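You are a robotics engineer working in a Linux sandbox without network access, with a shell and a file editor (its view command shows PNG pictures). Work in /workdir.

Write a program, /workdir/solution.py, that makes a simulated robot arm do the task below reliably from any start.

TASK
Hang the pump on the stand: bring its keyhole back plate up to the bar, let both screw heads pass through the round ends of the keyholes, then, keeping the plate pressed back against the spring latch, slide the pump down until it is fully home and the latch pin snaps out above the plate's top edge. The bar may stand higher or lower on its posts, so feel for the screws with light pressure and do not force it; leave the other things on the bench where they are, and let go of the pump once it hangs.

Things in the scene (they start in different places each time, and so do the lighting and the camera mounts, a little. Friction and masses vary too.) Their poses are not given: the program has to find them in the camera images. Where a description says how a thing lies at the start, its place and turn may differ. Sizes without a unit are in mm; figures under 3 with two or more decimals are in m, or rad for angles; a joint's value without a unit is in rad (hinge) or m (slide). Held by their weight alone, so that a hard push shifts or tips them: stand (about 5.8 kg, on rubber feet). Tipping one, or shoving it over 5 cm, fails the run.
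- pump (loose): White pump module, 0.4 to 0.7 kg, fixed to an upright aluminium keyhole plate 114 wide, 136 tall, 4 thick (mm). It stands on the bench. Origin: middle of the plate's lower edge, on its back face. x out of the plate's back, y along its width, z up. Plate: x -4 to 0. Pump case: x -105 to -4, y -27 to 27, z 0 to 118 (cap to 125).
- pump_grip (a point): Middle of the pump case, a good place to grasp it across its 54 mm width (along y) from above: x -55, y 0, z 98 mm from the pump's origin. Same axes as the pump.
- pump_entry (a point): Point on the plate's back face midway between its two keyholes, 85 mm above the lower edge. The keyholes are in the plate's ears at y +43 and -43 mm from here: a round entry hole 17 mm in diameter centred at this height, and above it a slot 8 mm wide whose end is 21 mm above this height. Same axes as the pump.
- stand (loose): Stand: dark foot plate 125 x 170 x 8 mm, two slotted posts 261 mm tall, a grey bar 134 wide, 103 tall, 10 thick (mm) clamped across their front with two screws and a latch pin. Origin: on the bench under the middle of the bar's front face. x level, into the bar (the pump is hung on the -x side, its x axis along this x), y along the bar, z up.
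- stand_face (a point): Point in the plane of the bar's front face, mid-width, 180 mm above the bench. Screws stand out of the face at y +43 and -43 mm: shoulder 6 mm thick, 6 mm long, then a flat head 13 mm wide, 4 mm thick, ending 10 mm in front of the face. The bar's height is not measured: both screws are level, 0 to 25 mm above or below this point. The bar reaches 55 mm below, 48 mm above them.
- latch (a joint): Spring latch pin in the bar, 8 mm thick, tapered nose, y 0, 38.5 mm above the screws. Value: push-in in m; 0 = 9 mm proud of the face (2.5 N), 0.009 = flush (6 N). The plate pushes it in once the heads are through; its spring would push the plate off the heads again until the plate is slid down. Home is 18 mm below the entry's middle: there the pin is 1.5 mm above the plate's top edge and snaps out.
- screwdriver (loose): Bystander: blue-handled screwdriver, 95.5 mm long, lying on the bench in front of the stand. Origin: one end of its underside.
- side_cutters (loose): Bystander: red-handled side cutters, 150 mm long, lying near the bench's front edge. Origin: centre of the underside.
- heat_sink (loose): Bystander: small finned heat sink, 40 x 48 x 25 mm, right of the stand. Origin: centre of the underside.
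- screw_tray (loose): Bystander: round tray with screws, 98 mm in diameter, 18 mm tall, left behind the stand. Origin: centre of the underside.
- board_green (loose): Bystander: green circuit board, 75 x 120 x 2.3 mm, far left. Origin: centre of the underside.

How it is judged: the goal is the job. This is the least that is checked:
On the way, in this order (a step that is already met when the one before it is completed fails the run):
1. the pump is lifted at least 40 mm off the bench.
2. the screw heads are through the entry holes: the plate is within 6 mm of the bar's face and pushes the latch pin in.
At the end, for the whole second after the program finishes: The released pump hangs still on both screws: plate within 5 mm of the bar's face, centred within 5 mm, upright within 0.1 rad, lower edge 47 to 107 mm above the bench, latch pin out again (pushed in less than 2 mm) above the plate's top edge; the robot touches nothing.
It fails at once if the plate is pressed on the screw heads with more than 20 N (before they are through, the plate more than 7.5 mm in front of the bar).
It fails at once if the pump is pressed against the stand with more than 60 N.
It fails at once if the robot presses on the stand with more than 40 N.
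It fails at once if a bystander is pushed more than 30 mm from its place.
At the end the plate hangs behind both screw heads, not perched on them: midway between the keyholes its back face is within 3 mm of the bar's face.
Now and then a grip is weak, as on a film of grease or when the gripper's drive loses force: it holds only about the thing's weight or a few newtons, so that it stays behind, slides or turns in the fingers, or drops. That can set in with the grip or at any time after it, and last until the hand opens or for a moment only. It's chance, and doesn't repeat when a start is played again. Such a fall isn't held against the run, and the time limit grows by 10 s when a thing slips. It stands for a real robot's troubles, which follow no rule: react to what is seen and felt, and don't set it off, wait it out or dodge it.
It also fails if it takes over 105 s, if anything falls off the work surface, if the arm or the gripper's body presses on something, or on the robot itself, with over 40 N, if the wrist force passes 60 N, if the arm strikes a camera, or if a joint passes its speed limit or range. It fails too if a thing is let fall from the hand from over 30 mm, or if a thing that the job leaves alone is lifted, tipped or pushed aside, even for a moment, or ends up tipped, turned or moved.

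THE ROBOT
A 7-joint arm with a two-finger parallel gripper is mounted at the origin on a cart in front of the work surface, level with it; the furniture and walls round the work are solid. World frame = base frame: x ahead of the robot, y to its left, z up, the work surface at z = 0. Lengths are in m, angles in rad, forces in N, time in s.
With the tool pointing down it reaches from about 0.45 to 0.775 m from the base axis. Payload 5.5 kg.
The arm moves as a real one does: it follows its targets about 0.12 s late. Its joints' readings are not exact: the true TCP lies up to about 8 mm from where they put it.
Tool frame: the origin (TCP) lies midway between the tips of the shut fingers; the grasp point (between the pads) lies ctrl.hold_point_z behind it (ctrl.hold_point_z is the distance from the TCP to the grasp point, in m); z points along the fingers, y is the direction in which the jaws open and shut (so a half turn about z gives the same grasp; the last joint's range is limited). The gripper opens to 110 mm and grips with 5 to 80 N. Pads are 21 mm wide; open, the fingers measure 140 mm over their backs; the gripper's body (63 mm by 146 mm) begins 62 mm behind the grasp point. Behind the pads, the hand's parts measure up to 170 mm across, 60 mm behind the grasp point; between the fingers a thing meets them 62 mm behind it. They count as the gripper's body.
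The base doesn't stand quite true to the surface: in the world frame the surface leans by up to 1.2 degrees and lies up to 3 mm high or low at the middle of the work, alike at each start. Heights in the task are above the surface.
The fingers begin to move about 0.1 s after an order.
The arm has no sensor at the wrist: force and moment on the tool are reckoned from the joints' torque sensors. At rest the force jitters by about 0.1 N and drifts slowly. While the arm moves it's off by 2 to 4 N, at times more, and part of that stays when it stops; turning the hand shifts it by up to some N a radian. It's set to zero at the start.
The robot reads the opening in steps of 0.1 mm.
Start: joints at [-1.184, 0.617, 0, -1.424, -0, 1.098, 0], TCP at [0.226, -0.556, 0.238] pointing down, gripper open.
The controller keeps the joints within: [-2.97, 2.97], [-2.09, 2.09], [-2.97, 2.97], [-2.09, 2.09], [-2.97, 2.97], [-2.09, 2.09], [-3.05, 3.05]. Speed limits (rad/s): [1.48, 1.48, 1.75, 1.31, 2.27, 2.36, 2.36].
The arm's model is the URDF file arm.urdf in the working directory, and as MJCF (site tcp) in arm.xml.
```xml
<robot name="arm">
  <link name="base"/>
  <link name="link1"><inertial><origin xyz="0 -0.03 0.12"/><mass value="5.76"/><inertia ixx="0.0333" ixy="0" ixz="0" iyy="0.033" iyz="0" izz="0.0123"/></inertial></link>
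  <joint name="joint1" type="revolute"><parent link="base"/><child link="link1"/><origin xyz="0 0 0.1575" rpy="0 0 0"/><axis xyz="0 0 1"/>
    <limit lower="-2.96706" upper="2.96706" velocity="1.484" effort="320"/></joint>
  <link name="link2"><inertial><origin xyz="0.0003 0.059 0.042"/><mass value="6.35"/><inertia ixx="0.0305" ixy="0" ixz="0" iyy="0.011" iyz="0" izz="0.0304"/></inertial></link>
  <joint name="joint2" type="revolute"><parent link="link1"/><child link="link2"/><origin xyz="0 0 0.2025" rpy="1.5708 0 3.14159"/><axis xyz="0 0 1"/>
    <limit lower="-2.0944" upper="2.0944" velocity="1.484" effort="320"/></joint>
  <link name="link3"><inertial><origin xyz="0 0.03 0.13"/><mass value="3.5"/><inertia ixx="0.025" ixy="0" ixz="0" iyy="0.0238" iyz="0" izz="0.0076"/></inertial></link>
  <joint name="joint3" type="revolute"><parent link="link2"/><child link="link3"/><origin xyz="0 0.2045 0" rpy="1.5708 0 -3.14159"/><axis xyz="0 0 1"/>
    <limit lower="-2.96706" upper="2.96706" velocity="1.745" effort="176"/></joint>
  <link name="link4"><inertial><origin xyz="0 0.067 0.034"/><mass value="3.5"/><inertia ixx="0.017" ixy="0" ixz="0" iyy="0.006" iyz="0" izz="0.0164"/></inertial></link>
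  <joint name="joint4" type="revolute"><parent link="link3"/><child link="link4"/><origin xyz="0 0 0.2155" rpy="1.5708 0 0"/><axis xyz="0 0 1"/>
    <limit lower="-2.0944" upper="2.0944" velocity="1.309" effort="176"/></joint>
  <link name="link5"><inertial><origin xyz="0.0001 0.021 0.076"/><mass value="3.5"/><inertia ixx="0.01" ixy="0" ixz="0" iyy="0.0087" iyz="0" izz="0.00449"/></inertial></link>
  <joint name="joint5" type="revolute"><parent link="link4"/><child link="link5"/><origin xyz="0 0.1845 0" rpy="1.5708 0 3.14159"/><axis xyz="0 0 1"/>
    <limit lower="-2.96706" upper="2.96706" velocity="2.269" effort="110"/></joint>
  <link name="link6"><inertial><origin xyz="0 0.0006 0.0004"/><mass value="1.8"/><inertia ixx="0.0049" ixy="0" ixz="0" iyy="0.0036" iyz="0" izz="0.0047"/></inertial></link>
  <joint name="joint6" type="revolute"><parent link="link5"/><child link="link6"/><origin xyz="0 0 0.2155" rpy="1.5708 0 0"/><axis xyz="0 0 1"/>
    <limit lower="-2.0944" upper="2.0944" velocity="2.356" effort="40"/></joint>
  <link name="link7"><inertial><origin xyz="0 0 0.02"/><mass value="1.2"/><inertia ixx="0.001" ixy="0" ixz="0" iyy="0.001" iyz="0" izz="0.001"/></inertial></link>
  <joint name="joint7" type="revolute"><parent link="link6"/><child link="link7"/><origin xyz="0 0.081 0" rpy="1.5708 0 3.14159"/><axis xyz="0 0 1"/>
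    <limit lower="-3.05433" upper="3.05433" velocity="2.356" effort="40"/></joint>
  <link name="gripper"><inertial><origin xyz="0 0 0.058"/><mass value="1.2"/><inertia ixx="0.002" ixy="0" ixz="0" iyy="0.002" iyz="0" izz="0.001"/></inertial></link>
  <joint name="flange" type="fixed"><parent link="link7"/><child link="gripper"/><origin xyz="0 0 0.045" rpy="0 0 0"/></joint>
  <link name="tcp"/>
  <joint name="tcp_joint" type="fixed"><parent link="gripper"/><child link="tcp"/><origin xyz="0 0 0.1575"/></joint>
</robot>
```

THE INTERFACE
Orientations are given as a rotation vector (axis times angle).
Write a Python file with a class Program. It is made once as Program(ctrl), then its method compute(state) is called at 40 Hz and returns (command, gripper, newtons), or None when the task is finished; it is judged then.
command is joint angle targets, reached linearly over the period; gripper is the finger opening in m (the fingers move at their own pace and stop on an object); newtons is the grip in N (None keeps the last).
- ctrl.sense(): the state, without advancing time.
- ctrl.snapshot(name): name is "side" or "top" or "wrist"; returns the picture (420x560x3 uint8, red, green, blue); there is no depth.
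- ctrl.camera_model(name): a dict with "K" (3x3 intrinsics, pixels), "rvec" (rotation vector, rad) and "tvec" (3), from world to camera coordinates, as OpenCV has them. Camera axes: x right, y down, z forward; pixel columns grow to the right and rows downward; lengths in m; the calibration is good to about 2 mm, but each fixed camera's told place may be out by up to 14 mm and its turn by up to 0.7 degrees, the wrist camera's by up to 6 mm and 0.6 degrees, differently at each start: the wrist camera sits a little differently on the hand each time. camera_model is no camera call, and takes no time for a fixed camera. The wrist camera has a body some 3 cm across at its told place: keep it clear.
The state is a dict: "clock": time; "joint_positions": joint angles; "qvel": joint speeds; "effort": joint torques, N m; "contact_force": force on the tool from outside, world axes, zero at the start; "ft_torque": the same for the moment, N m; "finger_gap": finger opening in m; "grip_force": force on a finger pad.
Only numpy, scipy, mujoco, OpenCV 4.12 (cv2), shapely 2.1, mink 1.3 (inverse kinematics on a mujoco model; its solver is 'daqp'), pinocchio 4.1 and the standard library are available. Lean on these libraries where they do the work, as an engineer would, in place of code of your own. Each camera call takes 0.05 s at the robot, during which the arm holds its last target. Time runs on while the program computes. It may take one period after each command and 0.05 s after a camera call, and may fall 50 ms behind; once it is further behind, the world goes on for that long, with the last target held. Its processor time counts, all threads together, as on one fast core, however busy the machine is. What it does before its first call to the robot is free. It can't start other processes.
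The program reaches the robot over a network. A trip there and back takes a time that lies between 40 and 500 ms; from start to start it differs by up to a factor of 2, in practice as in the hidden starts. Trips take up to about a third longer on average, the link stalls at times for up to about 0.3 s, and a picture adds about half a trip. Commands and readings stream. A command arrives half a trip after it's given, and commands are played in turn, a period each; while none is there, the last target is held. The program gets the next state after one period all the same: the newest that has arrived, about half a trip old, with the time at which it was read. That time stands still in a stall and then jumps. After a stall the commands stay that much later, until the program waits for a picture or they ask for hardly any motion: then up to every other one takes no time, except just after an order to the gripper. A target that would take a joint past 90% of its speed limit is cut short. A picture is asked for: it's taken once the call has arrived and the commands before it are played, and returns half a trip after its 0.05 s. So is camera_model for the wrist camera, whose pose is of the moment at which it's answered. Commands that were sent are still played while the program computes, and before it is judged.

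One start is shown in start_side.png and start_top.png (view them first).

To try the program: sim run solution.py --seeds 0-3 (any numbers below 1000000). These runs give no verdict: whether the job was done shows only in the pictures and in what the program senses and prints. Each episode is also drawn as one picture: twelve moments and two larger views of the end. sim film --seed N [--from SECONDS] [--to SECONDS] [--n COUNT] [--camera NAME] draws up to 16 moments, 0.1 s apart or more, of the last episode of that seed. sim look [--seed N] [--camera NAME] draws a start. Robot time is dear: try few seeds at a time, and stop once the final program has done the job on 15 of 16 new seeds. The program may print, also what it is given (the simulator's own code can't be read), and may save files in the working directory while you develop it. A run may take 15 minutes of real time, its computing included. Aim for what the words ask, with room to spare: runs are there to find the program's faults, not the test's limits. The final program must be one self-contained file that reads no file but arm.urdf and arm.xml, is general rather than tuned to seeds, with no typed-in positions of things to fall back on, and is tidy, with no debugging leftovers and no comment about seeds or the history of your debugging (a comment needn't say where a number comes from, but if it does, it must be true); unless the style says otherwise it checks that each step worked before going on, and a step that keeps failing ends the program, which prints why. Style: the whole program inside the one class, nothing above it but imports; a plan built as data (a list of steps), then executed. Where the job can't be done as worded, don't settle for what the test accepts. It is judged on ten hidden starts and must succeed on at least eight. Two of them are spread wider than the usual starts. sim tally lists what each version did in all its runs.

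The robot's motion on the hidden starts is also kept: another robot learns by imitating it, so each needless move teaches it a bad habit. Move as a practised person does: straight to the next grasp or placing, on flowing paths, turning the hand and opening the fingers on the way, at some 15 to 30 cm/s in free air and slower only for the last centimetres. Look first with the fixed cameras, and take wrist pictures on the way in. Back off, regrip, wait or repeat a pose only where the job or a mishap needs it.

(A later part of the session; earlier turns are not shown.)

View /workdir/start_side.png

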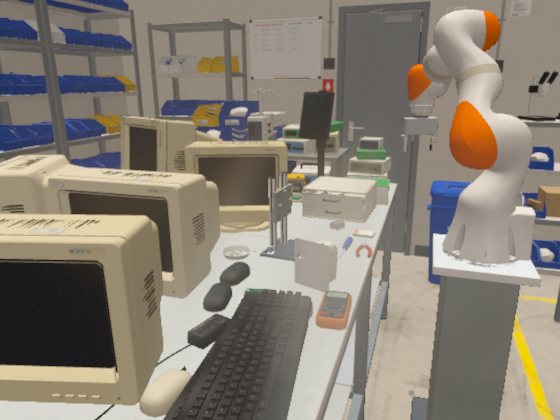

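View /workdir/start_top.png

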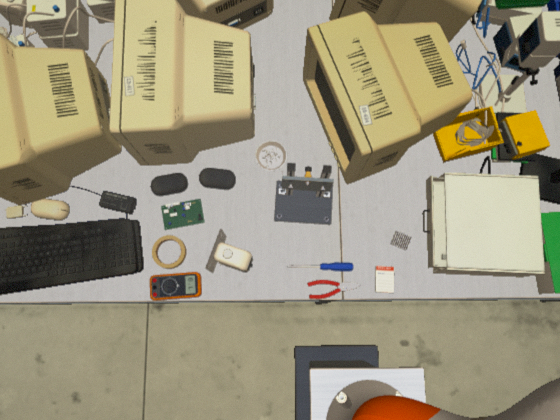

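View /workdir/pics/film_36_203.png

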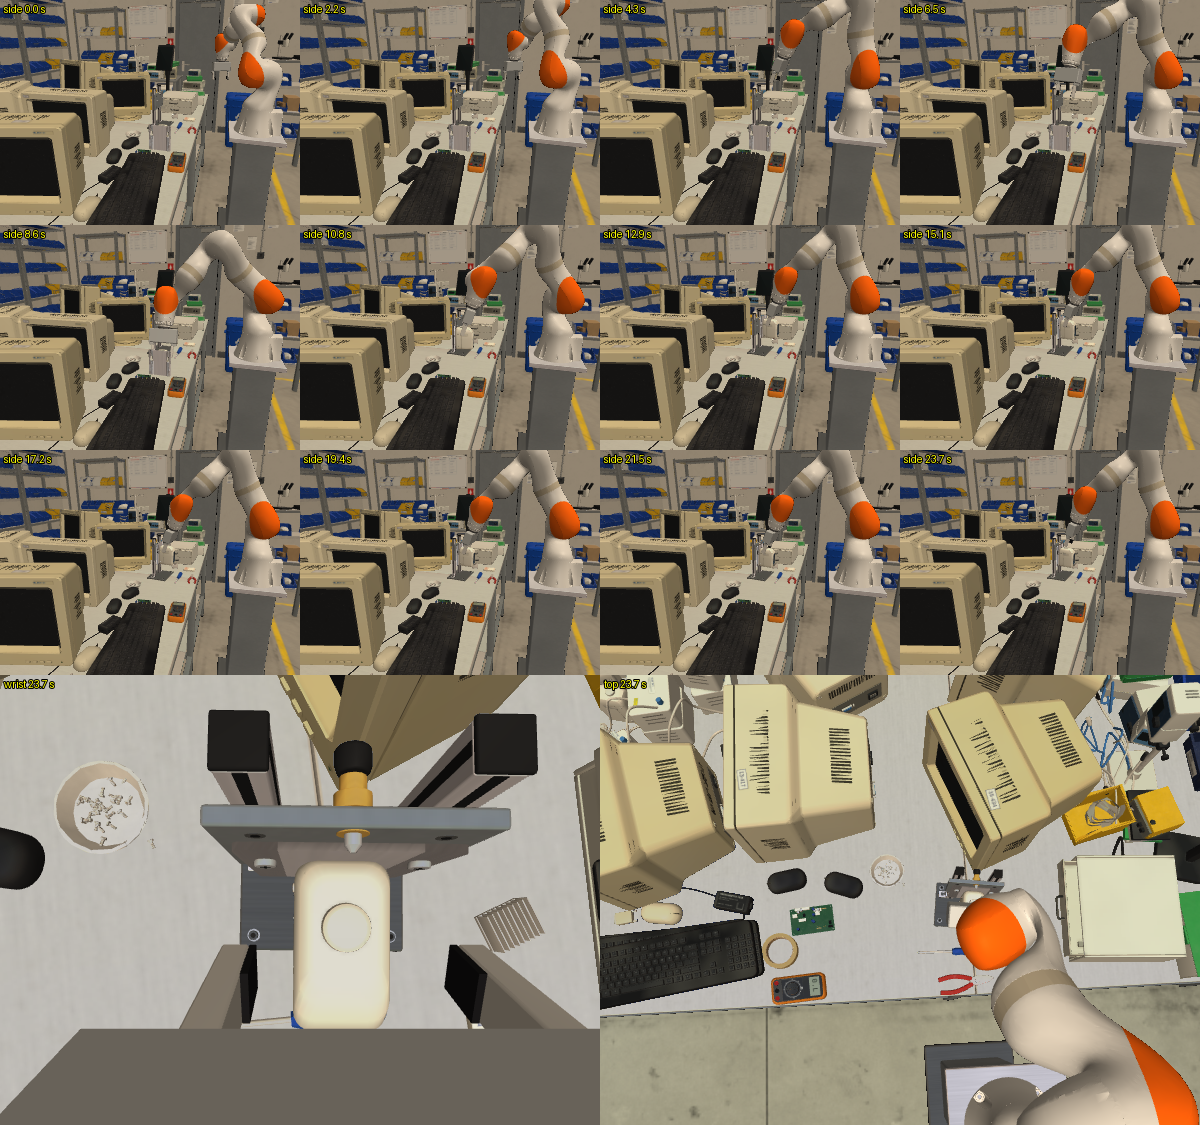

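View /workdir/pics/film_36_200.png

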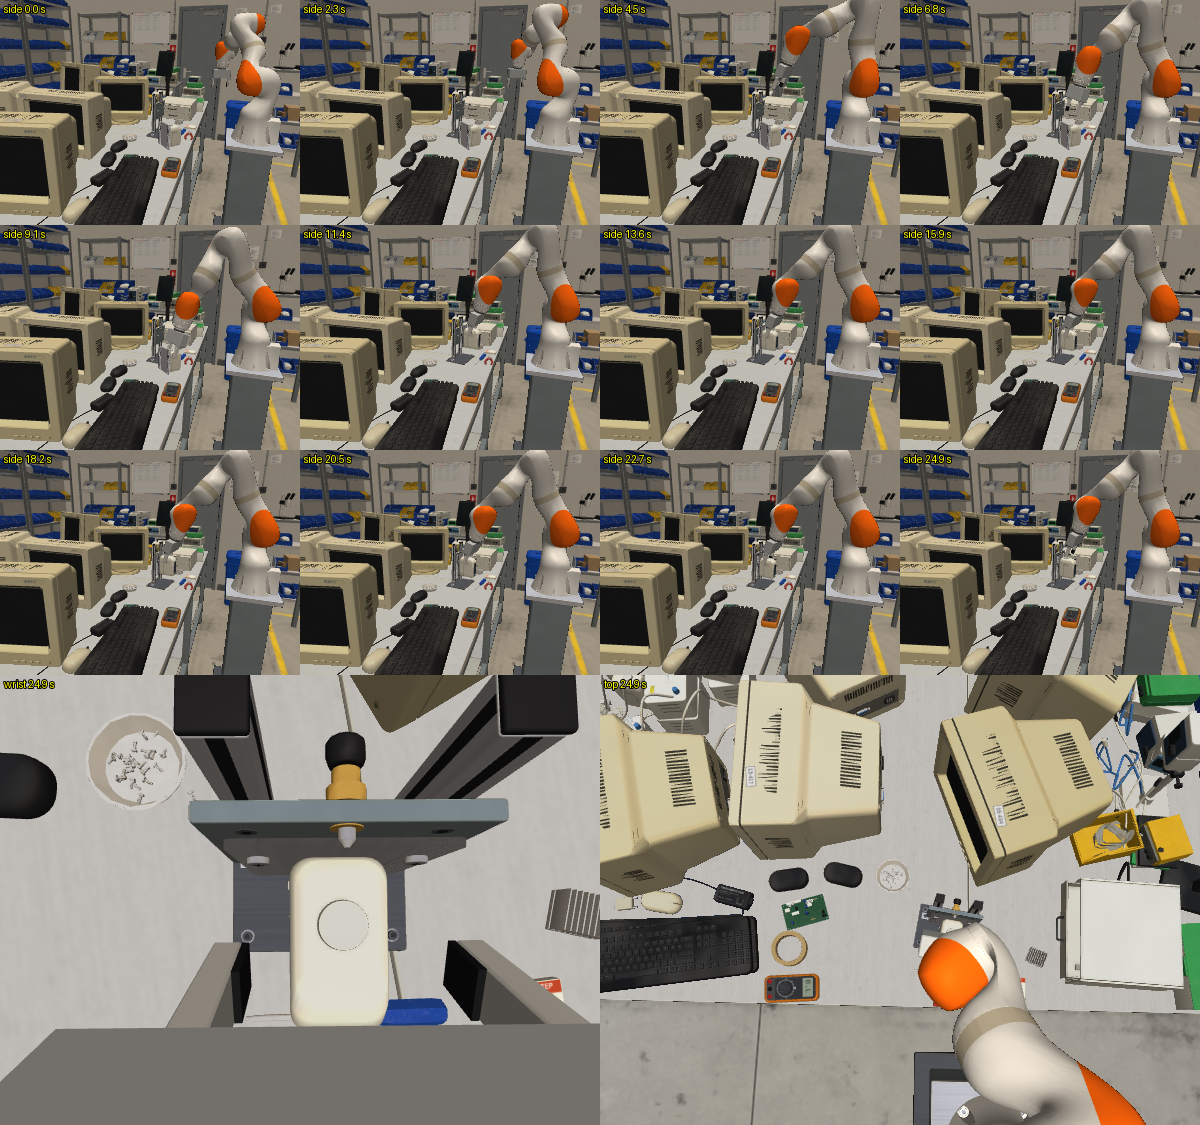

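```bash
cd /workdir && sim run solution.py --seeds 204-209 | grep -v drawn
```

```text
seed 204: ran (24.67 s, 1.59 s of it while the program computed)
  peaks (forces smoothed over 0.04 s; joint_speed as a share of its limit): {'wrist_N': 21.4, 'joint_speed': 0.7}
  printed:
    the pump hangs on both screws, latched
seed 205: ran (33.12 s, 1.55 s of it while the program computed)
  peaks (forces smoothed over 0.04 s; joint_speed as a share of its limit): {'wrist_N': 25.29, 'joint_speed': 0.7}
  printed:
    carry: the pump stayed behind; next: view pump
    carry: the pump stayed behind; next: view pump
    the pump hangs on both screws, latched
seed 206: ran (25.93 s, 1.32 s of it while the program computed)
  peaks (forces smoothed over 0.04 s; joint_speed as a share of its limit): {'wrist_N': 26.64, 'joint_speed': 0.7}
  printed:
    the pump hangs on both screws, latched
seed 207: ran (23.99 s, 1.38 s of it while the program computed)
  peaks (forces smoothed over 0.04 s; joint_speed as a share of its limit): {'wrist_N': 11.47, 'joint_speed': 0.66}
  printed:
    the pump hangs on both screws, latched
seed 208: ran (23.67 s, 1.23 s of it while the program computed)
  peaks (forces smoothed over 0.04 s; joint_speed as a share of its limit): {'wrist_N': 27.29, 'joint_speed': 0.7}
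  printed:
    the pump hangs on both screws, latched
seed 209: ran (25.27 s, 1.27 s of it while the program computed)
  peaks (forces smoothed over 0.04 s; joint_speed as a share of its limit): {'wrist_N': 24.46, 'joint_speed': 0.7}
  printed:
    the pump hangs on both screws, latched
6 run
```

```bash
cd /workdir && sim film --seed 205 --from 7.5 --to 20 --n 16 --camera wrist; sim tally | tail -3
```

```text
picture: /workdir/pics/part_2_205.png
version 20, i4.py: 1 runs, on seeds 24; peak wrist force 37 N, highest fall 3 mm, largest shift of a thing to be left alone 0 mm
version 21, i2.py: 1 runs, on seeds 22; peak wrist force 38 N, highest fall 51 mm, largest shift of a thing to be left alone 0 mm
version 22, solution.py as it stands: 10 runs, on seeds 200-209; peak wrist force 29 N, highest fall 0 mm, largest shift of a thing to be left alone 0 mm
```

View /workdir/pics/part_2_205.png

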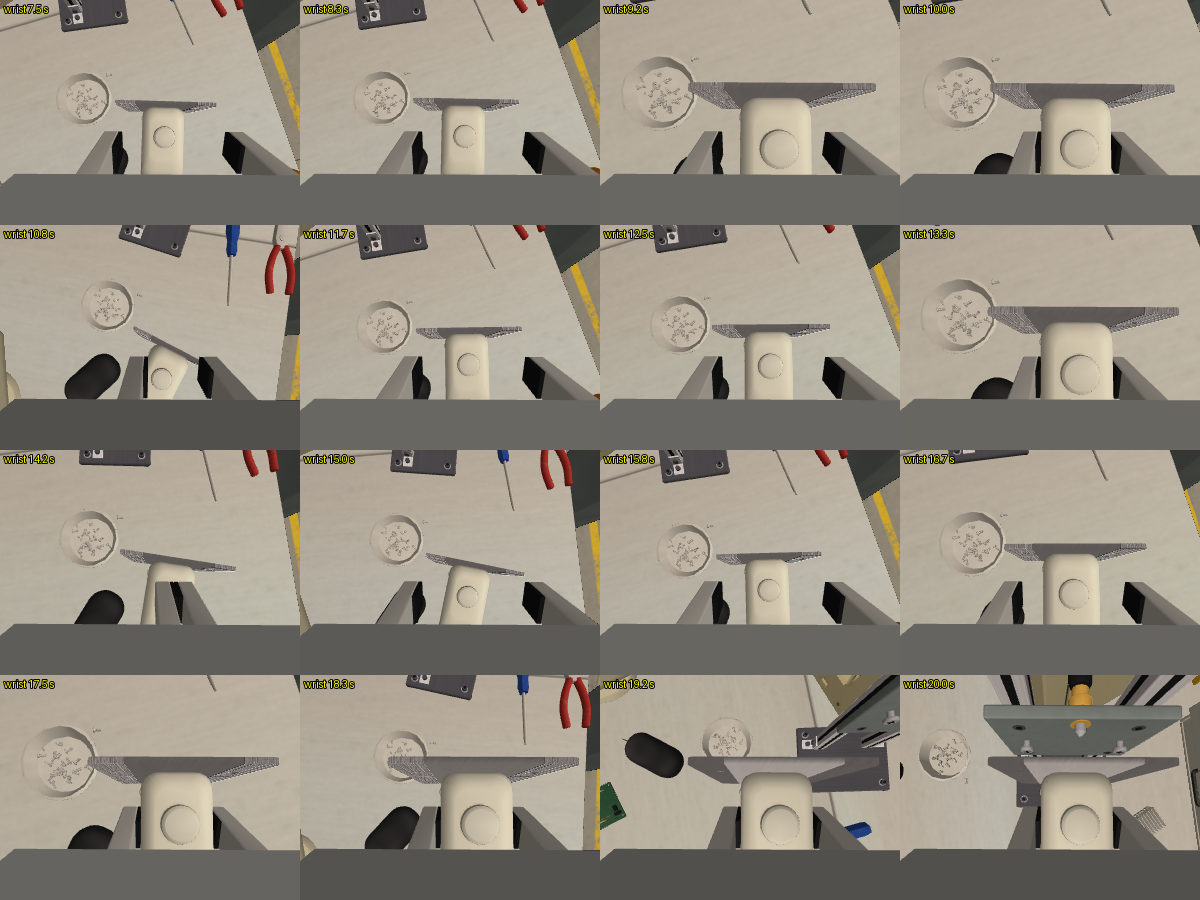

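```bash
cd /workdir && sim run solution.py --seeds 210-215 | grep -v drawn; sim tally | tail -1; ls pics | grep -E '_2(0|1)[0-9]\.png'
```

```text
seed 210: ran (49.78 s, 1.67 s of it while the program computed)
  peaks (forces smoothed over 0.04 s; joint_speed as a share of its limit): {'wrist_N': 30.25, 'joint_speed': 0.7}
  printed:
    slide home: the slots' ends are not felt where they should be; next: inspect
    inspect: the pump is not hooked on; next: back off
    align: the pump has moved in the fingers; next: set down
    the pump hangs on both screws, latched
seed 211: ran (21.71 s, 1.03 s of it while the program computed)
  peaks (forces smoothed over 0.04 s; joint_speed as a share of its limit): {'wrist_N': 23.92, 'joint_speed': 0.68}
  printed:
    the pump hangs on both screws, latched
seed 212: ran (24.9 s, 1.38 s of it while the program computed)
  peaks (forces smoothed over 0.04 s; joint_speed as a share of its limit): {'wrist_N': 28.96, 'joint_speed': 0.7}
  printed:
    the pump hangs on both screws, latched
seed 213: ran (22.37 s, 1.41 s of it while the program computed)
  peaks (forces smoothed over 0.04 s; joint_speed as a share of its limit): {'wrist_N': 25.1, 'joint_speed': 0.7}
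  printed:
    the pump hangs on both screws, latched
seed 214: ran (23.2 s, 0.8 s of it while the program computed)
  peaks (forces smoothed over 0.04 s; joint_speed as a share of its limit): {'wrist_N': 25.54, 'joint_speed': 0.7}
  printed:
    the pump hangs on both screws, latched
seed 215: ran (19.22 s, 1.6 s of it while the program computed)
  peaks (forces smoothed over 0.04 s; joint_speed as a share of its limit): {'wrist_N': 12.56, 'joint_speed': 0.67}
  printed:
    enter: the plate meets the screw heads; next: back off
    align: the bar is not clearly seen; next: back off
    align: the bar is not clearly seen; next: back off
    align: the bar is not clearly seen; next: back off
    align: the bar is not clearly seen; giving up
6 run
version 22, solution.py as it stands: 16 runs, on seeds 200-215; peak wrist force 30 N, highest fall 3 mm, largest shift of a thing to be left alone 0 mm
film_36_200.png
film_36_201.png
film_36_202.png
film_36_203.png
film_42_204.png
film_42_205.png
film_42_206.png
film_42_207.png
film_42_208.png
film_42_209.png
film_48_210.png
film_48_211.png
film_48_212.png
film_48_213.png
film_48_214.png
film_48_215.png
part_2_205.png
```

View /workdir/pics/film_48_215.png

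```bash
cd /workdir && sim film --seed 215 --from 3.5 --to 19 --n 16 --camera wrist; sim film --seed 210 --from 12 --to 30 --n 16 --camera wrist; cat devtail.py show.py
```

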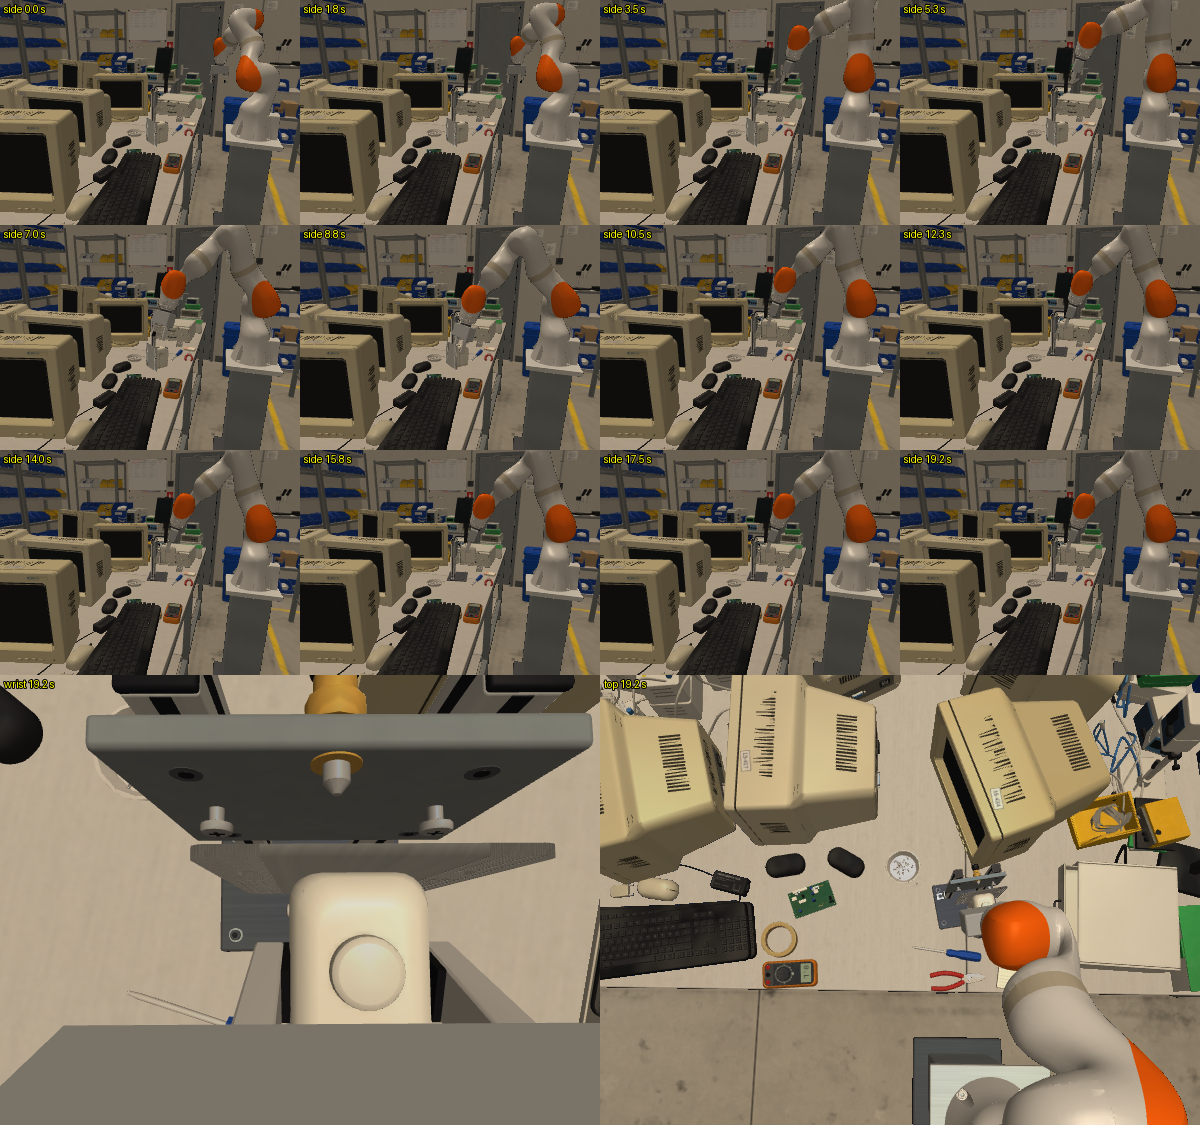

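```text
picture: /workdir/pics/part_3_215.png
picture: /workdir/pics/part_4_210.png

import pickle, os, time, traceback
Base=Program
class Program(Base):
    def __init__(s,ctrl):
        s.log=[];s.views=[];s.fits=[];s.stage=''
        s.name=f'd/run{os.getpid()%100000:03d}_.pk';print(s.name)
        super().__init__(ctrl)
        def wrap(n,f):
            def g():
                s.stage=n;(n in('inspect','back off','regrip','set down','find pump') or len(s.views)>4) and s.dump();print(f'[{s.state["clock"]:.2f}] {n}')
                r=f()
                if r is not None: yield from r
            return g
        s.plan=[(p[0],wrap(p[0],p[1]))+tuple(p[2:]) for p in s.plan]
    def make_view(s,*a,**k):
        v=super().make_view(*a,**k);s.views.append(dict(image=v.image,k=v.k,camera=v.camera,tool=v.tool,blockers=list(v.blockers),stage=s.stage,t=s.state['clock'],gap=s.state['finger_gap']));v.n=len(s.views)-1;return v
    def fit(s,view,shape,pose,*a,**k):
        f=super().fit(view,shape,pose,*a,**k)
        if view.tool is not None:
            nm=shape[0].name;s.fits.append((view.n,nm,f.pose,f.rise,view.camera))
            T=f.pose
            if nm=='pad' : T=np.linalg.inv(view.tool)@T
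            elif nm=='plate' and s.state['finger_gap']<.06: T=np.linalg.inv(view.tool@np.linalg.inv(s.grip_offset(s.tilt)))@T
            if s.stage in('align','view pump','find pump') or f.agreement>.7: print('  ',view.n,nm,(T[:3,3]*1e3).round(1),(Rotation.from_matrix(T[:3,:3]).as_euler('ZYX')*1e3).round(0),round(f.rise*1e3,1),round(f.support,2),round(f.agreement,2),' '.join(f'{k}{v:.2f}' for k,v in f.parts.items()))
        return f
    def latched(s,v,w):
        r=super().latched(v,w);print('   latched',r,(w*1e3).round(1));return r
    def press(s,axis,goal,**k):
        r=yield from super().press(axis,goal,**k)
        if r: print('   felt',axis,'aim',(s.entry(s.q)*1e3).round(1),'at',(s.entry(s.state['joint_positions'])*1e3).round(1),((s.force()-s.free_force)@s.bar[:3,:3]).round(1))
        return r
    def dump(s):
        pickle.dump(dict(log=s.log,views=s.views,fits=s.fits),open(s.name,'wb'))
    def compute(s,st):
        try: r=super().compute(st)
        except Exception: print(traceback.format_exc());r=None
        e=np.full(3,np.nan);c=e;F=np.array(st['contact_force'])
        if hasattr(s,'held') and s.held is not None:
            g=lambda q:(np.linalg.inv(s.bar)@s.tool_pose(q)@s.held@[0,0,.085,1])[:3]
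            e=g(st['joint_positions']);c=g(s.q);F=F@s.bar[:3,:3]
        s.log.append((s.stage,np.r_[st['clock'],c,e,F,st['ft_torque'],st['finger_gap'],st['grip_force'],s.q,s.tool_pose(s.q)[:3,3]]))
        if r is None:
            print('end',round(st['clock'],1),'tilt',s.tilt);s.dump()
        return r
import pickle,sys,glob,numpy as np,cv2
from solution import Program
from types import SimpleNamespace as NS
class C:
    hold_point_z=.0125
    def sense(s): return dict(joint_positions=[-1.184,.617,0,-1.424,0,1.098,0])
P=Program(C())
def load(n): return pickle.load(open(glob.glob(f'd/run{int(n):03d}_*')[0],'rb'))
def draw(d,i,f=1.6):
    v=d['views'][i];im=cv2.resize(cv2.convertScaleAbs(v['image'][:,:,::-1],alpha=1.3),None,fx=f,fy=f,interpolation=cv2.INTER_CUBIC)
    for n,nm,T,r,cam in d['fits']:
        if n==i and nm!='pad':
            V=P.make_view(v['image'],v['k'],cam,v['blockers'])
            for u in P.outline(V,P.pump_shape if nm=='plate' else P.stand_shape,T,r,6)[1]: cv2.circle(im,tuple((((u+.5)*f-.5)*16).astype(int)),12,(0,0,255) if nm=='plate' else (0,255,0),-1,cv2.LINE_AA,4)
    cv2.putText(im,f"{i} {v['stage']} {v['t']:.1f}",(5,im.shape[0]-10),0,.7,(0,255,255),2);return im
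def grid(ims,c):
    ims=ims+[ims[0]*0]*(-len(ims)%c);cv2.imwrite('v.png',np.vstack([np.hstack(ims[i:i+c]) for i in range(0,len(ims),c)]))
def trace(d,t0,t1,k):
    np.set_printoptions(suppress=True,linewidth=200)
    for st,r in d['log'][::k]:
        if t0<=r[0]<=t1: print(f'{st[:6]:6} {r[0]:.2f}',*[f'{x*1e3:6.1f}' for x in r[1:4]],'|',*[f'{x*1e3:6.1f}' for x in r[4:7]],'|',*[f'{x:5.1f}' for x in r[7:10]],'|',*[f'{x:5.2f}' for x in r[10:13]],f'| {r[13]*1e3:.1f} {r[14]:.0f}')
if __name__=='__main__':
    d=load(sys.argv[1])
    if sys.argv[2]=='t': trace(d,float(sys.argv[3]),float(sys.argv[4]),int(sys.argv[5]))
    else:
        L=list(map(int,sys.argv[2:]));grid([draw(d,i,1.6 if len(L)<7 else 1.1) for i in L],2 if len(L)<7 else 3)
```

View /workdir/pics/part_3_215.png

View /workdir/pics/part_4_210.png

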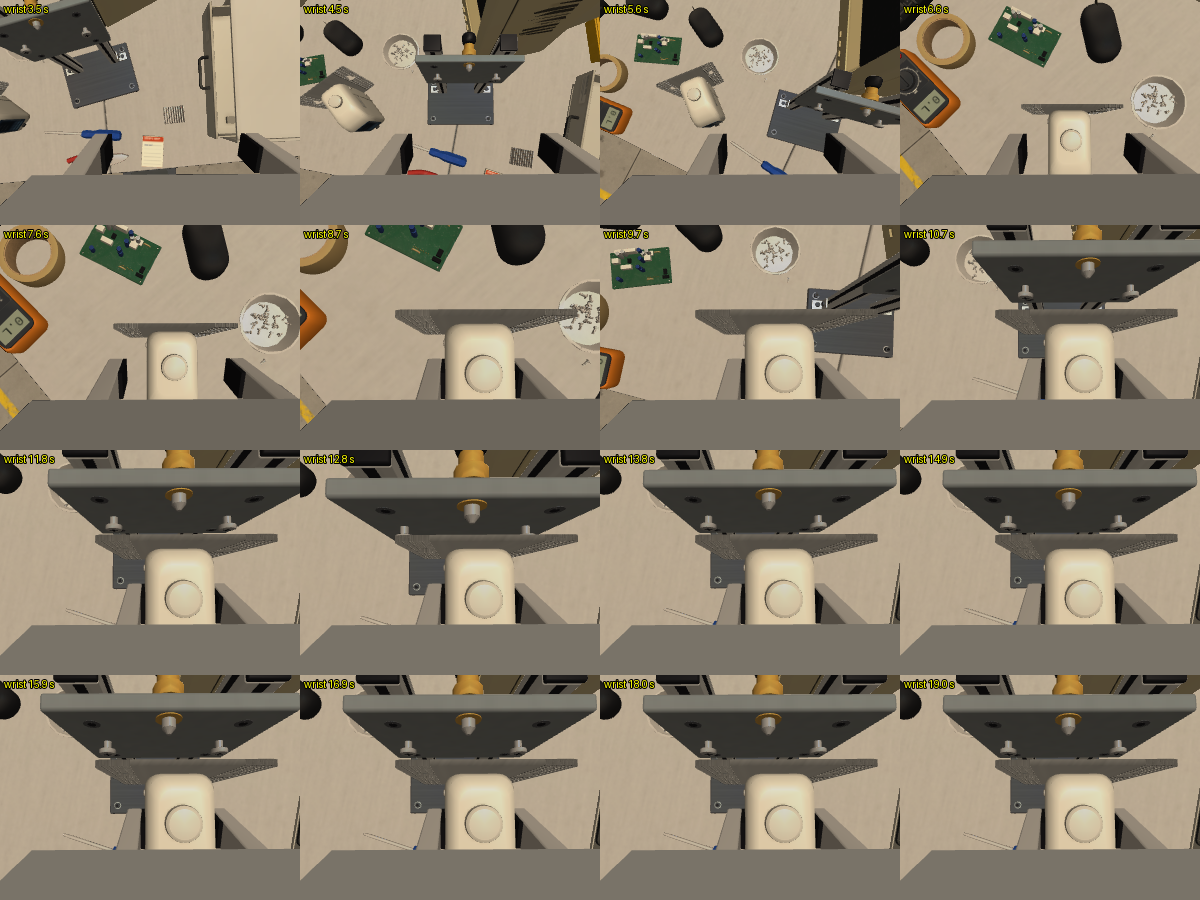

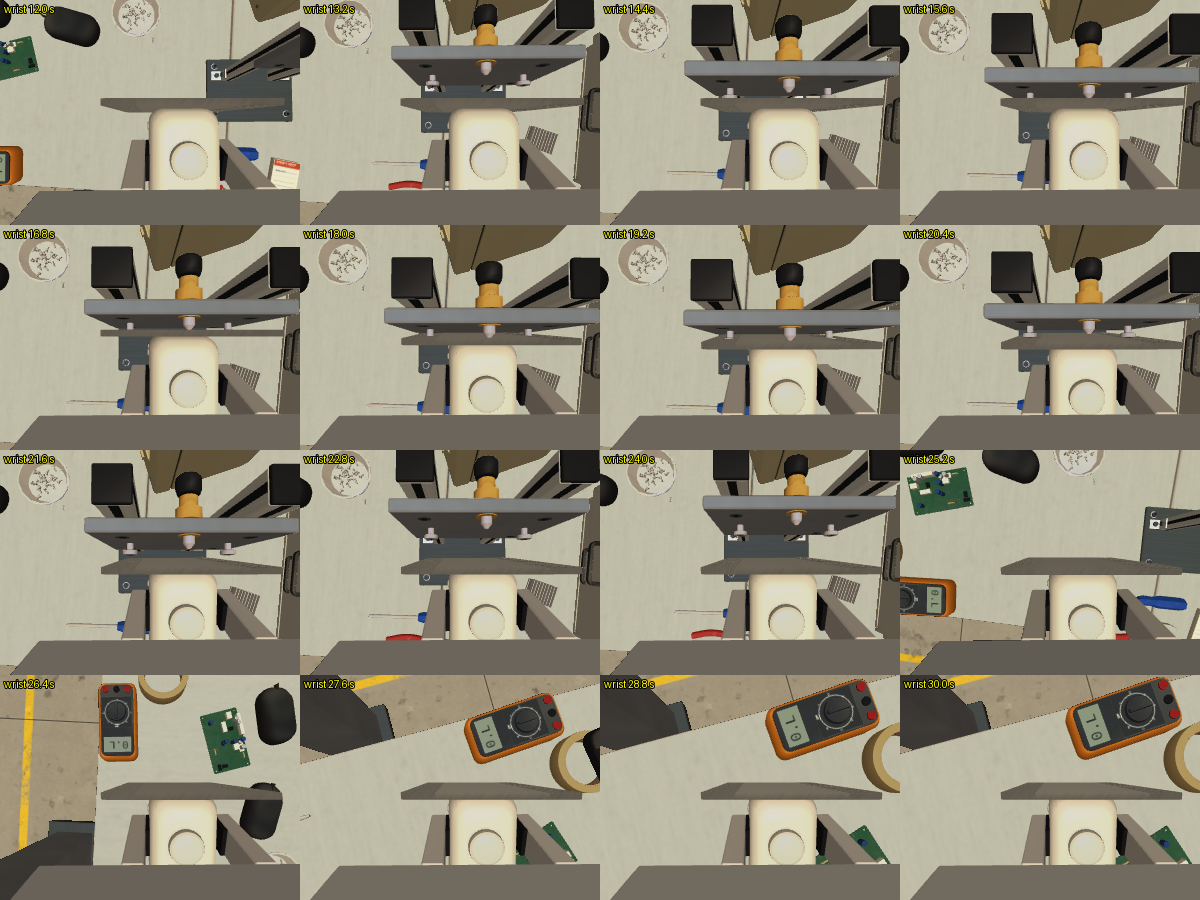

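```bash
cd /workdir && ls d | wc -l; mkdir -p d_old2; ls d | head -50; cat solution.py devtail.py > dev.py; sim run dev.py --seeds 215
```

```text
31
ex0.pk
probe_0.pk
probe_1.pk
run000_3080.pk
run001_3267.pk
run002_3264.pk
run003_3262.pk
run3430_.pk
run3431_.pk
run3433_.pk
run3436_.pk
run3464_.pk
run3467_.pk
run3475_.pk
run3483_.pk
run3632_.pk
run3656_.pk
run3676_.pk
run3698_.pk
run3842_.pk
run3862_.pk
run3882_.pk
run3903_.pk
run4005_.pk
run4025_.pk
run4045_.pk
run4065_.pk
run4142_.pk
run4162_.pk
run4182_.pk
run4243_.pk
seed 215: ran (19.39 s, 1.8 s of it while the program computed)
  peaks (forces smoothed over 0.04 s; joint_speed as a share of its limit): {'wrist_N': 12.56, 'joint_speed': 0.67}
  printed:
    d/run4788_.pk
    [0.00] survey
    [1.09] view stand
    [4.42] view pump
       2 plate [545.2 328.8  -7.5] [834.  35.  -4.] 179.9 0.97 0.8 plate0.98 case0.95 cap0.48
       2 plate [545.2 328.9  -4.8] [835.  33.   1.] 179.9 0.96 0.82 plate1.00 case0.66 cap0.81
       2 plate [545.2 329.   -4.5] [835.  32.   1.] 179.9 0.96 0.85 plate1.00 case0.68 cap0.86
       2 plate [545.3 328.9  -4.8] [835.  33.  -0.] 179.9 0.96 0.82 plate1.00 case0.66 cap0.81
    [6.94] grasp
    [8.47] carry
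    [10.62] align
       3 plate [ 1.  -0.2  0.9] [-1.  0.  0.] 179.9 0.66 0.76 plate0.66 case0.69 cap0.93
       3 plate [ 0.9 -0.1  0.9] [-1.  0.  1.] 179.9 0.66 0.75 plate0.66 case0.69 cap0.91
       3 plate [ 0.9 -0.1  0.9] [-1.  0.  1.] 179.9 0.67 0.76 plate0.66 case0.69 cap0.93
       3 plate [ 0.9 -0.1  0.9] [-1.  0.  1.] 179.9 0.67 0.76 plate0.66 case0.67 cap0.93
       3 bar [600.3  52.4 174.4] [163.  18. -16.] 179.8 0.64 0.08 bar0.81 crease0.03 pin0.00 foot0.00 head0.00 shoulder0.00
    [10.98] enter
       felt 0 aim [-14.    0.1   0.1] at [-16.1   0.5   0.1] [-7.   0.5  1.4]
    enter: the plate meets the screw heads; next: back off
    [12.61] back off
    [13.54] align
       4 plate [ 1.  -0.3  0.9] [-1. -0. -1.] 179.8 0.62 0.75 plate0.61 case0.70 cap0.95
       4 plate [ 1.  -0.2  0.9] [-1. -0. -0.] 179.8 0.62 0.75 plate0.61 case0.70 cap0.96
       4 plate [ 1.  -0.2  0.9] [-1. -0. -0.] 179.8 0.62 0.74 plate0.61 case0.69 cap0.93
       4 plate [ 1.  -0.3  0.9] [-1. -0. -1.] 179.8 0.62 0.75 plate0.61 case0.70 cap0.95
       4 bar [610.7  58.8 175. ] [152.  17. -17.] 179.8 0.14 0.08 bar0.14 crease0.33 pin0.22 foot0.09 head0.00 shoulder0.00
    align: the bar is not clearly seen; next: back off
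    [14.07] back off
    [15.00] align
       5 plate [ 1.  -0.3  0.9] [-1. -0. -1.] 179.8 0.62 0.76 plate0.61 case0.70 cap0.96
       5 plate [ 1.  -0.2  0.9] [-1.  0. -0.] 179.8 0.62 0.74 plate0.61 case0.69 cap0.93
       5 plate [ 1.  -0.2  0.9] [-1.  0.  0.] 179.8 0.62 0.74 plate0.61 case0.69 cap0.92
       5 plate [ 1.  -0.3  0.9] [-1. -0. -1.] 179.8 0.62 0.75 plate0.61 case0.67 cap0.96
       5 bar [610.3  61.6 175.1] [154.  16. -16.] 179.9 0.14 0.1 bar0.13 crease0.35 pin0.44 foot0.06 head0.00 shoulder0.00
    align: the bar is not clearly seen; next: back off
    [15.36] back off
    [16.29] align
       6 plate [ 1.  -0.3  0.9] [-1.  0. -1.] 179.8 0.62 0.75 plate0.61 case0.71 cap0.95
       6 plate [ 1.  -0.2  0.9] [-1.  0.  0.] 179.8 0.62 0.74 plate0.61 case0.69 cap0.93
       6 plate [ 1.  -0.2  0.9] [-1.  0.  0.] 179.8 0.62 0.74 plate0.61 case0.69 cap0.92
       6 plate [ 1.  -0.2  0.9] [-1.  0. -0.] 179.8 0.62 0.74 plate0.61 case0.69 cap0.93
       6 bar [610.2  61.9 175.1] [152.  16. -17.] 179.9 0.14 0.09 bar0.14 crease0.33 pin0.41 foot0.07 head0.00 shoulder0.00
    align: the bar is not clearly seen; next: back off
    [16.67] back off
    [17.58] align
       7 plate [ 1.  -0.3  0.9] [-1. -0. -1.] 179.8 0.62 0.75 plate0.61 case0.70 cap0.96
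       7 plate [ 1.  -0.2  0.9] [-1. -0. -0.] 179.8 0.62 0.74 plate0.61 case0.69 cap0.93
       7 plate [ 1.  -0.2  0.9] [-1. -0.  0.] 179.8 0.62 0.74 plate0.61 case0.69 cap0.92
       7 plate [ 1.  -0.2  0.9] [-1. -0. -0.] 179.8 0.62 0.75 plate0.61 case0.70 cap0.93
       7 bar [610.7  59.  175. ] [152.  17. -16.] 179.8 0.13 0.07 bar0.13 crease0.31 pin0.15 foot0.09 head0.00 shoulder0.00
    align: the bar is not clearly seen; giving up
    end 17.7 tilt 0.34
seed 215 drawn, picture: /workdir/pics/film_49_215.png
1 run
```

```bash
cd /workdir && python show.py 4788 1 3 4 2
```

View /workdir/v.png

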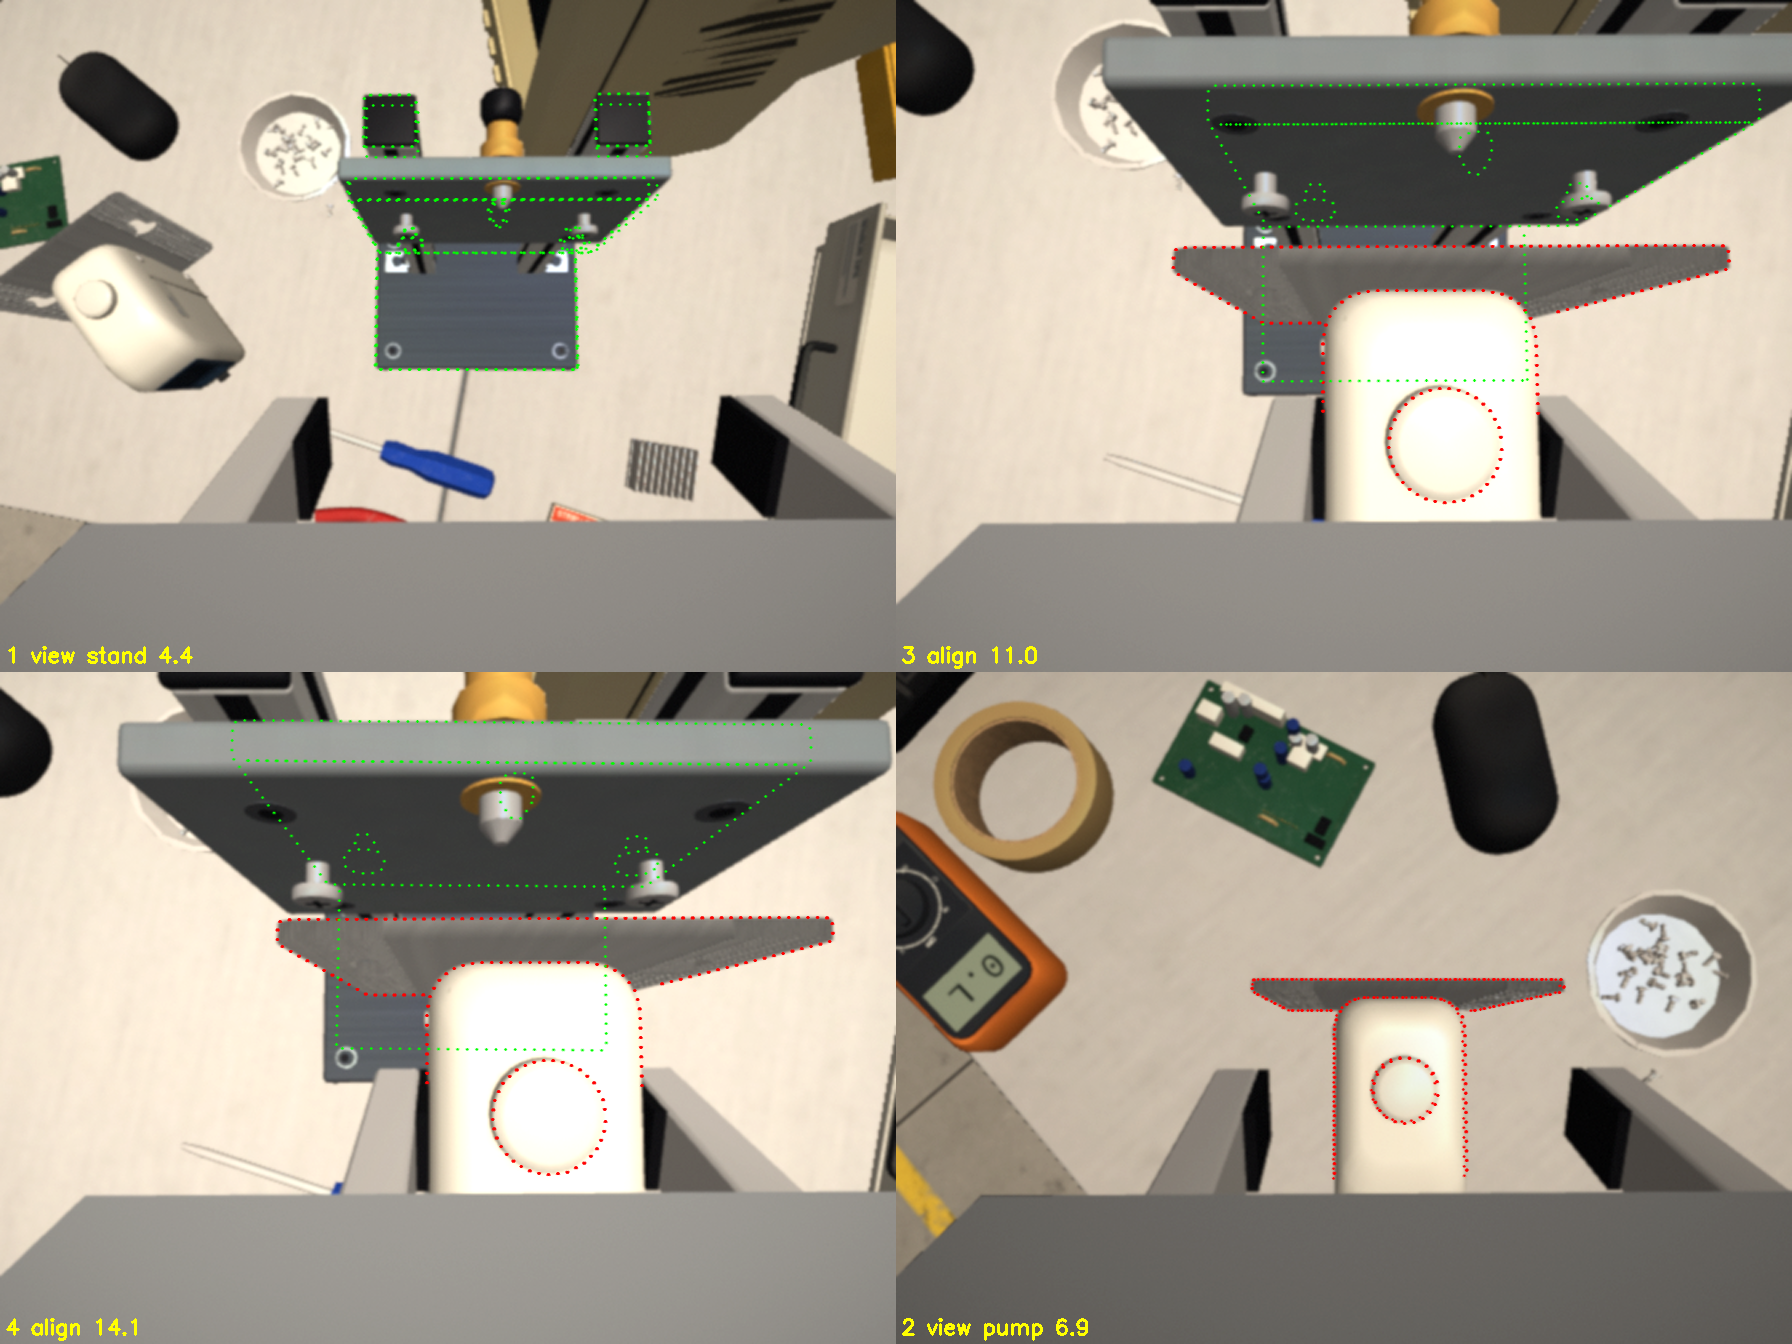

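```bash
cd /workdir && cp solution.py v22.py && rmdir d_old2; cat > st0.py <<'E'
import pickle,glob,time,numpy as np
from show import P
for f in sorted(glob.glob('d/run*.pk')):
    d=pickle.load(open(f,'rb'))
    if 'fits' not in d: continue
    out=[]
    for i,v in enumerate(d['views']):
        if v['stage'] not in('view stand','align'): continue
        fs=[x for x in d['fits'] if x[0]==i and x[1]=='bar']
        if not fs: continue
        V=P.make_view(v['image'],v['k'],fs[0][4],v['blockers'],v['tool'])
        pl=[x for x in d['fits'] if x[0]==i and x[1]=='plate']
        if pl: V.blockers+=P.boxes(P.pump_shape,pl[-1][2])
        t=time.process_time()
        r=max((P.fit(V,P.stand_shape,x[2],.003,.005,.001,rise=x[3]) for x in fs),key=lambda r:r.support)
        print(f[5:10],i,v['stage'][:5],f'{(time.process_time()-t)/len(fs)*1e3:.0f}ms',round(r.rise*1e3,1),round(r.support,2),round(r.agreement,2),' '.join(f'{k}{v:.2f}' for k,v in r.parts.items()))
        if i>=3: break
E
python st0.py
```

```text
000_3 1 view  28ms 197.7 0.85 0.6 bar0.74 crease0.96 pin0.75 foot0.98 head0.67 shoulder1.00 post0.89
001_3 1 view  27ms 202.7 0.82 0.6 bar0.67 crease1.00 pin0.69 foot1.00 head0.73 shoulder1.00 post0.89
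001_3 3 align 37ms 202.8 0.72 0.52 bar0.66 crease1.00 pin0.45 foot0.97 head0.39 shoulder0.80 post0.93
002_3 1 view  28ms 203.0 0.86 0.54 bar0.77 crease0.97 pin0.69 foot0.99 head0.43 shoulder0.71 post0.87
002_3 3 align 36ms 202.5 0.73 0.51 bar0.65 crease0.96 pin0.61 foot0.97 head0.36 shoulder0.70 post0.88
003_3 1 view  28ms 169.1 0.86 0.58 bar0.75 crease0.94 pin0.71 foot0.99 head0.54 shoulder1.00 post0.85
003_3 3 align 38ms 169.5 0.77 0.47 bar0.74 crease0.96 pin0.41 foot0.97 head0.61 shoulder1.00
3430_ 1 view  26ms 157.1 0.86 0.58 bar0.72 crease1.00 pin0.71 foot1.00 head0.50 shoulder1.00 post0.87
3430_ 3 align 37ms 157.5 0.76 0.48 bar0.71 crease0.97 pin0.53 foot0.95 head0.62 shoulder1.00
3431_ 1 view  26ms 173.9 0.86 0.61 bar0.77 crease1.00 pin0.86 foot1.00 head0.62 shoulder1.00 post0.83
3431_ 3 align 36ms 174.5 0.68 0.45 bar0.62 crease0.98 pin0.31 foot0.83 head0.75 shoulder1.00
3433_ 1 view  27ms 203.8 0.83 0.58 bar0.71 crease0.96 pin0.75 foot1.00 head0.53 shoulder1.00 post0.87
3433_ 3 align 34ms 204.1 0.74 0.52 bar0.68 crease1.00 pin0.34 foot0.94 head0.39 shoulder1.00 post0.88
3436_ 1 view  25ms 167.4 0.86 0.58 bar0.76 crease1.00 pin0.73 foot0.98 head0.46 shoulder1.00 post0.86
3436_ 3 align 36ms 169.0 0.76 0.45 bar0.70 crease0.97 pin0.65 foot1.00 head0.42 shoulder0.73
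3464_ 1 view  25ms 170.7 0.86 0.58 bar0.75 crease0.98 pin0.71 foot1.00 head0.54 shoulder1.00 post0.83
3464_ 3 align 36ms 171.0 0.77 0.46 bar0.73 crease0.94 pin0.48 foot0.97 head0.48 shoulder1.00
3467_ 1 view  25ms 162.0 0.88 0.58 bar0.78 crease0.94 pin0.64 foot1.00 head0.50 shoulder1.00 post0.93
3467_ 3 align 36ms 162.5 0.79 0.45 bar0.75 crease0.95 pin0.43 foot1.00 head0.41 shoulder1.00
3475_ 1 view  26ms 187.9 0.84 0.54 bar0.73 crease0.87 pin0.80 foot1.00 head0.50 shoulder0.67 post0.87
3475_ 3 align 33ms 187.8 0.72 0.51 bar0.66 crease0.84 pin0.54 foot0.85 head0.55 shoulder0.70 post0.96
3483_ 1 view  24ms 178.1 0.88 0.6 bar0.77 crease1.00 pin0.73 foot1.00 head0.57 shoulder1.00 post0.96
3483_ 3 align 36ms 178.1 0.75 0.46 bar0.70 crease0.97 pin0.43 foot1.00 head0.58 shoulder0.90
3632_ 1 view  26ms 180.7 0.86 0.59 bar0.72 crease1.00 pin0.73 foot0.99 head0.46 shoulder1.00 post1.00
3632_ 5 align 36ms 181.0 0.76 0.45 bar0.72 crease0.96 pin0.40 foot0.97 head0.48 shoulder1.00
3656_ 1 view  25ms 166.2 0.8 0.54 bar0.59 crease0.97 pin0.57 foot1.00 head0.38 shoulder0.86 post1.00
3656_ 4 align 36ms 166.5 0.66 0.43 bar0.59 crease0.96 pin0.31 foot0.97 head0.48 shoulder1.00
3676_ 1 view  26ms 173.7 0.87 0.61 bar0.79 crease1.00 pin0.80 foot0.99 head0.62 shoulder1.00 post0.87
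3676_ 5 align 36ms 174.2 0.78 0.49 bar0.75 crease0.96 pin0.50 foot1.00 head0.71 shoulder1.00
3698_ 1 view  27ms 187.6 0.85 0.57 bar0.76 crease0.96 pin0.69 foot0.98 head0.50 shoulder1.00 post0.86
3698_ 3 align 35ms 188.0 0.76 0.46 bar0.72 crease0.96 pin0.41 foot0.97 head0.52 shoulder1.00
3842_ 1 view  28ms 182.7 0.83 0.58 bar0.68 crease0.97 pin0.67 foot0.99 head0.57 shoulder1.00 post0.91
3842_ 3 align 60ms 183.2 0.69 0.44 bar0.65 crease0.97 pin0.50 foot0.94 head0.52 shoulder0.78
3862_ 1 view  27ms 191.6 0.88 0.58 bar0.77 crease0.95 pin0.67 foot1.00 head0.43 shoulder1.00 post1.00
3862_ 3 align 37ms 191.3 0.75 0.49 bar0.69 crease0.95 pin0.39 foot0.92 head0.41 shoulder0.70 post0.80
3882_ 1 view  25ms 176.1 0.86 0.57 bar0.72 crease0.99 pin0.57 foot0.99 head0.38 shoulder1.00 post1.00
3882_ 3 align 35ms 176.2 0.72 0.52 bar0.65 crease0.97 pin0.30 foot0.96 head0.45 shoulder1.00 post0.90
3903_ 1 view  27ms 195.4 0.82 0.51 bar0.70 crease0.98 pin0.47 foot0.99 head0.36 shoulder0.67 post0.95
3903_ 3 align 37ms 195.3 0.77 0.5 bar0.73 crease0.99 pin0.29 foot0.95 head0.43 shoulder0.70 post0.87
4005_ 1 view  25ms 165.9 0.87 0.59 bar0.76 crease1.00 pin0.62 foot0.99 head0.50 shoulder1.00 post1.00
4005_ 5 align 36ms 166.2 0.75 0.45 bar0.72 crease0.96 pin0.32 foot1.00 head0.48 shoulder1.00
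4025_ 1 view  25ms 175.4 0.88 0.59 bar0.77 crease1.00 pin0.71 foot1.00 head0.46 shoulder1.00 post0.93
4025_ 3 align 37ms 175.6 0.73 0.54 bar0.66 crease0.98 pin0.44 foot0.96 head0.41 shoulder1.00 post0.90
4045_ 1 view  27ms 181.9 0.88 0.55 bar0.80 crease0.96 pin0.53 foot1.00 head0.62 shoulder0.67 post0.89
4045_ 3 align 35ms 181.5 0.79 0.57 bar0.74 crease0.95 pin0.64 foot0.93 head0.52 shoulder1.00 post0.87
4065_ 1 view  25ms 156.1 0.87 0.61 bar0.74 crease1.00 pin0.92 foot0.99 head0.50 shoulder1.00 post0.98
4065_ 3 align 36ms 156.8 0.76 0.48 bar0.73 crease0.97 pin0.57 foot0.92 head0.61 shoulder1.00
4142_ 1 view  26ms 175.4 0.88 0.6 bar0.77 crease1.00 pin0.71 foot1.00 head0.54 shoulder1.00 post0.93
4142_ 3 align 35ms 175.6 0.73 0.54 bar0.66 crease0.97 pin0.44 foot1.00 head0.41 shoulder1.00 post0.87
4162_ 1 view  25ms 181.9 0.88 0.55 bar0.80 crease0.95 pin0.60 foot1.00 head0.62 shoulder0.67 post0.89
4162_ 3 align 35ms 181.5 0.8 0.57 bar0.75 crease0.95 pin0.61 foot0.93 head0.52 shoulder1.00 post0.93
4182_ 1 view  26ms 156.1 0.87 0.61 bar0.74 crease1.00 pin0.92 foot0.99 head0.50 shoulder1.00 post0.98
4182_ 3 align 37ms 156.8 0.76 0.48 bar0.73 crease0.98 pin0.54 foot0.96 head0.61 shoulder1.00
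4243_ 1 view  24ms 175.5 0.88 0.59 bar0.77 crease1.00 pin0.71 foot1.00 head0.46 shoulder1.00 post0.93
4243_ 3 align 35ms 175.6 0.72 0.53 bar0.67 crease0.97 pin0.37 foot0.92 head0.45 shoulder1.00 post0.87
4788_ 1 view  25ms 179.9 0.76 0.28 bar0.66 crease0.07 pin0.07 foot1.00 head0.08 shoulder0.00 post0.88
4788_ 3 align 34ms 179.8 0.66 0.09 bar0.83 crease0.04 pin0.00 foot0.03 head0.00 shoulder0.00
```

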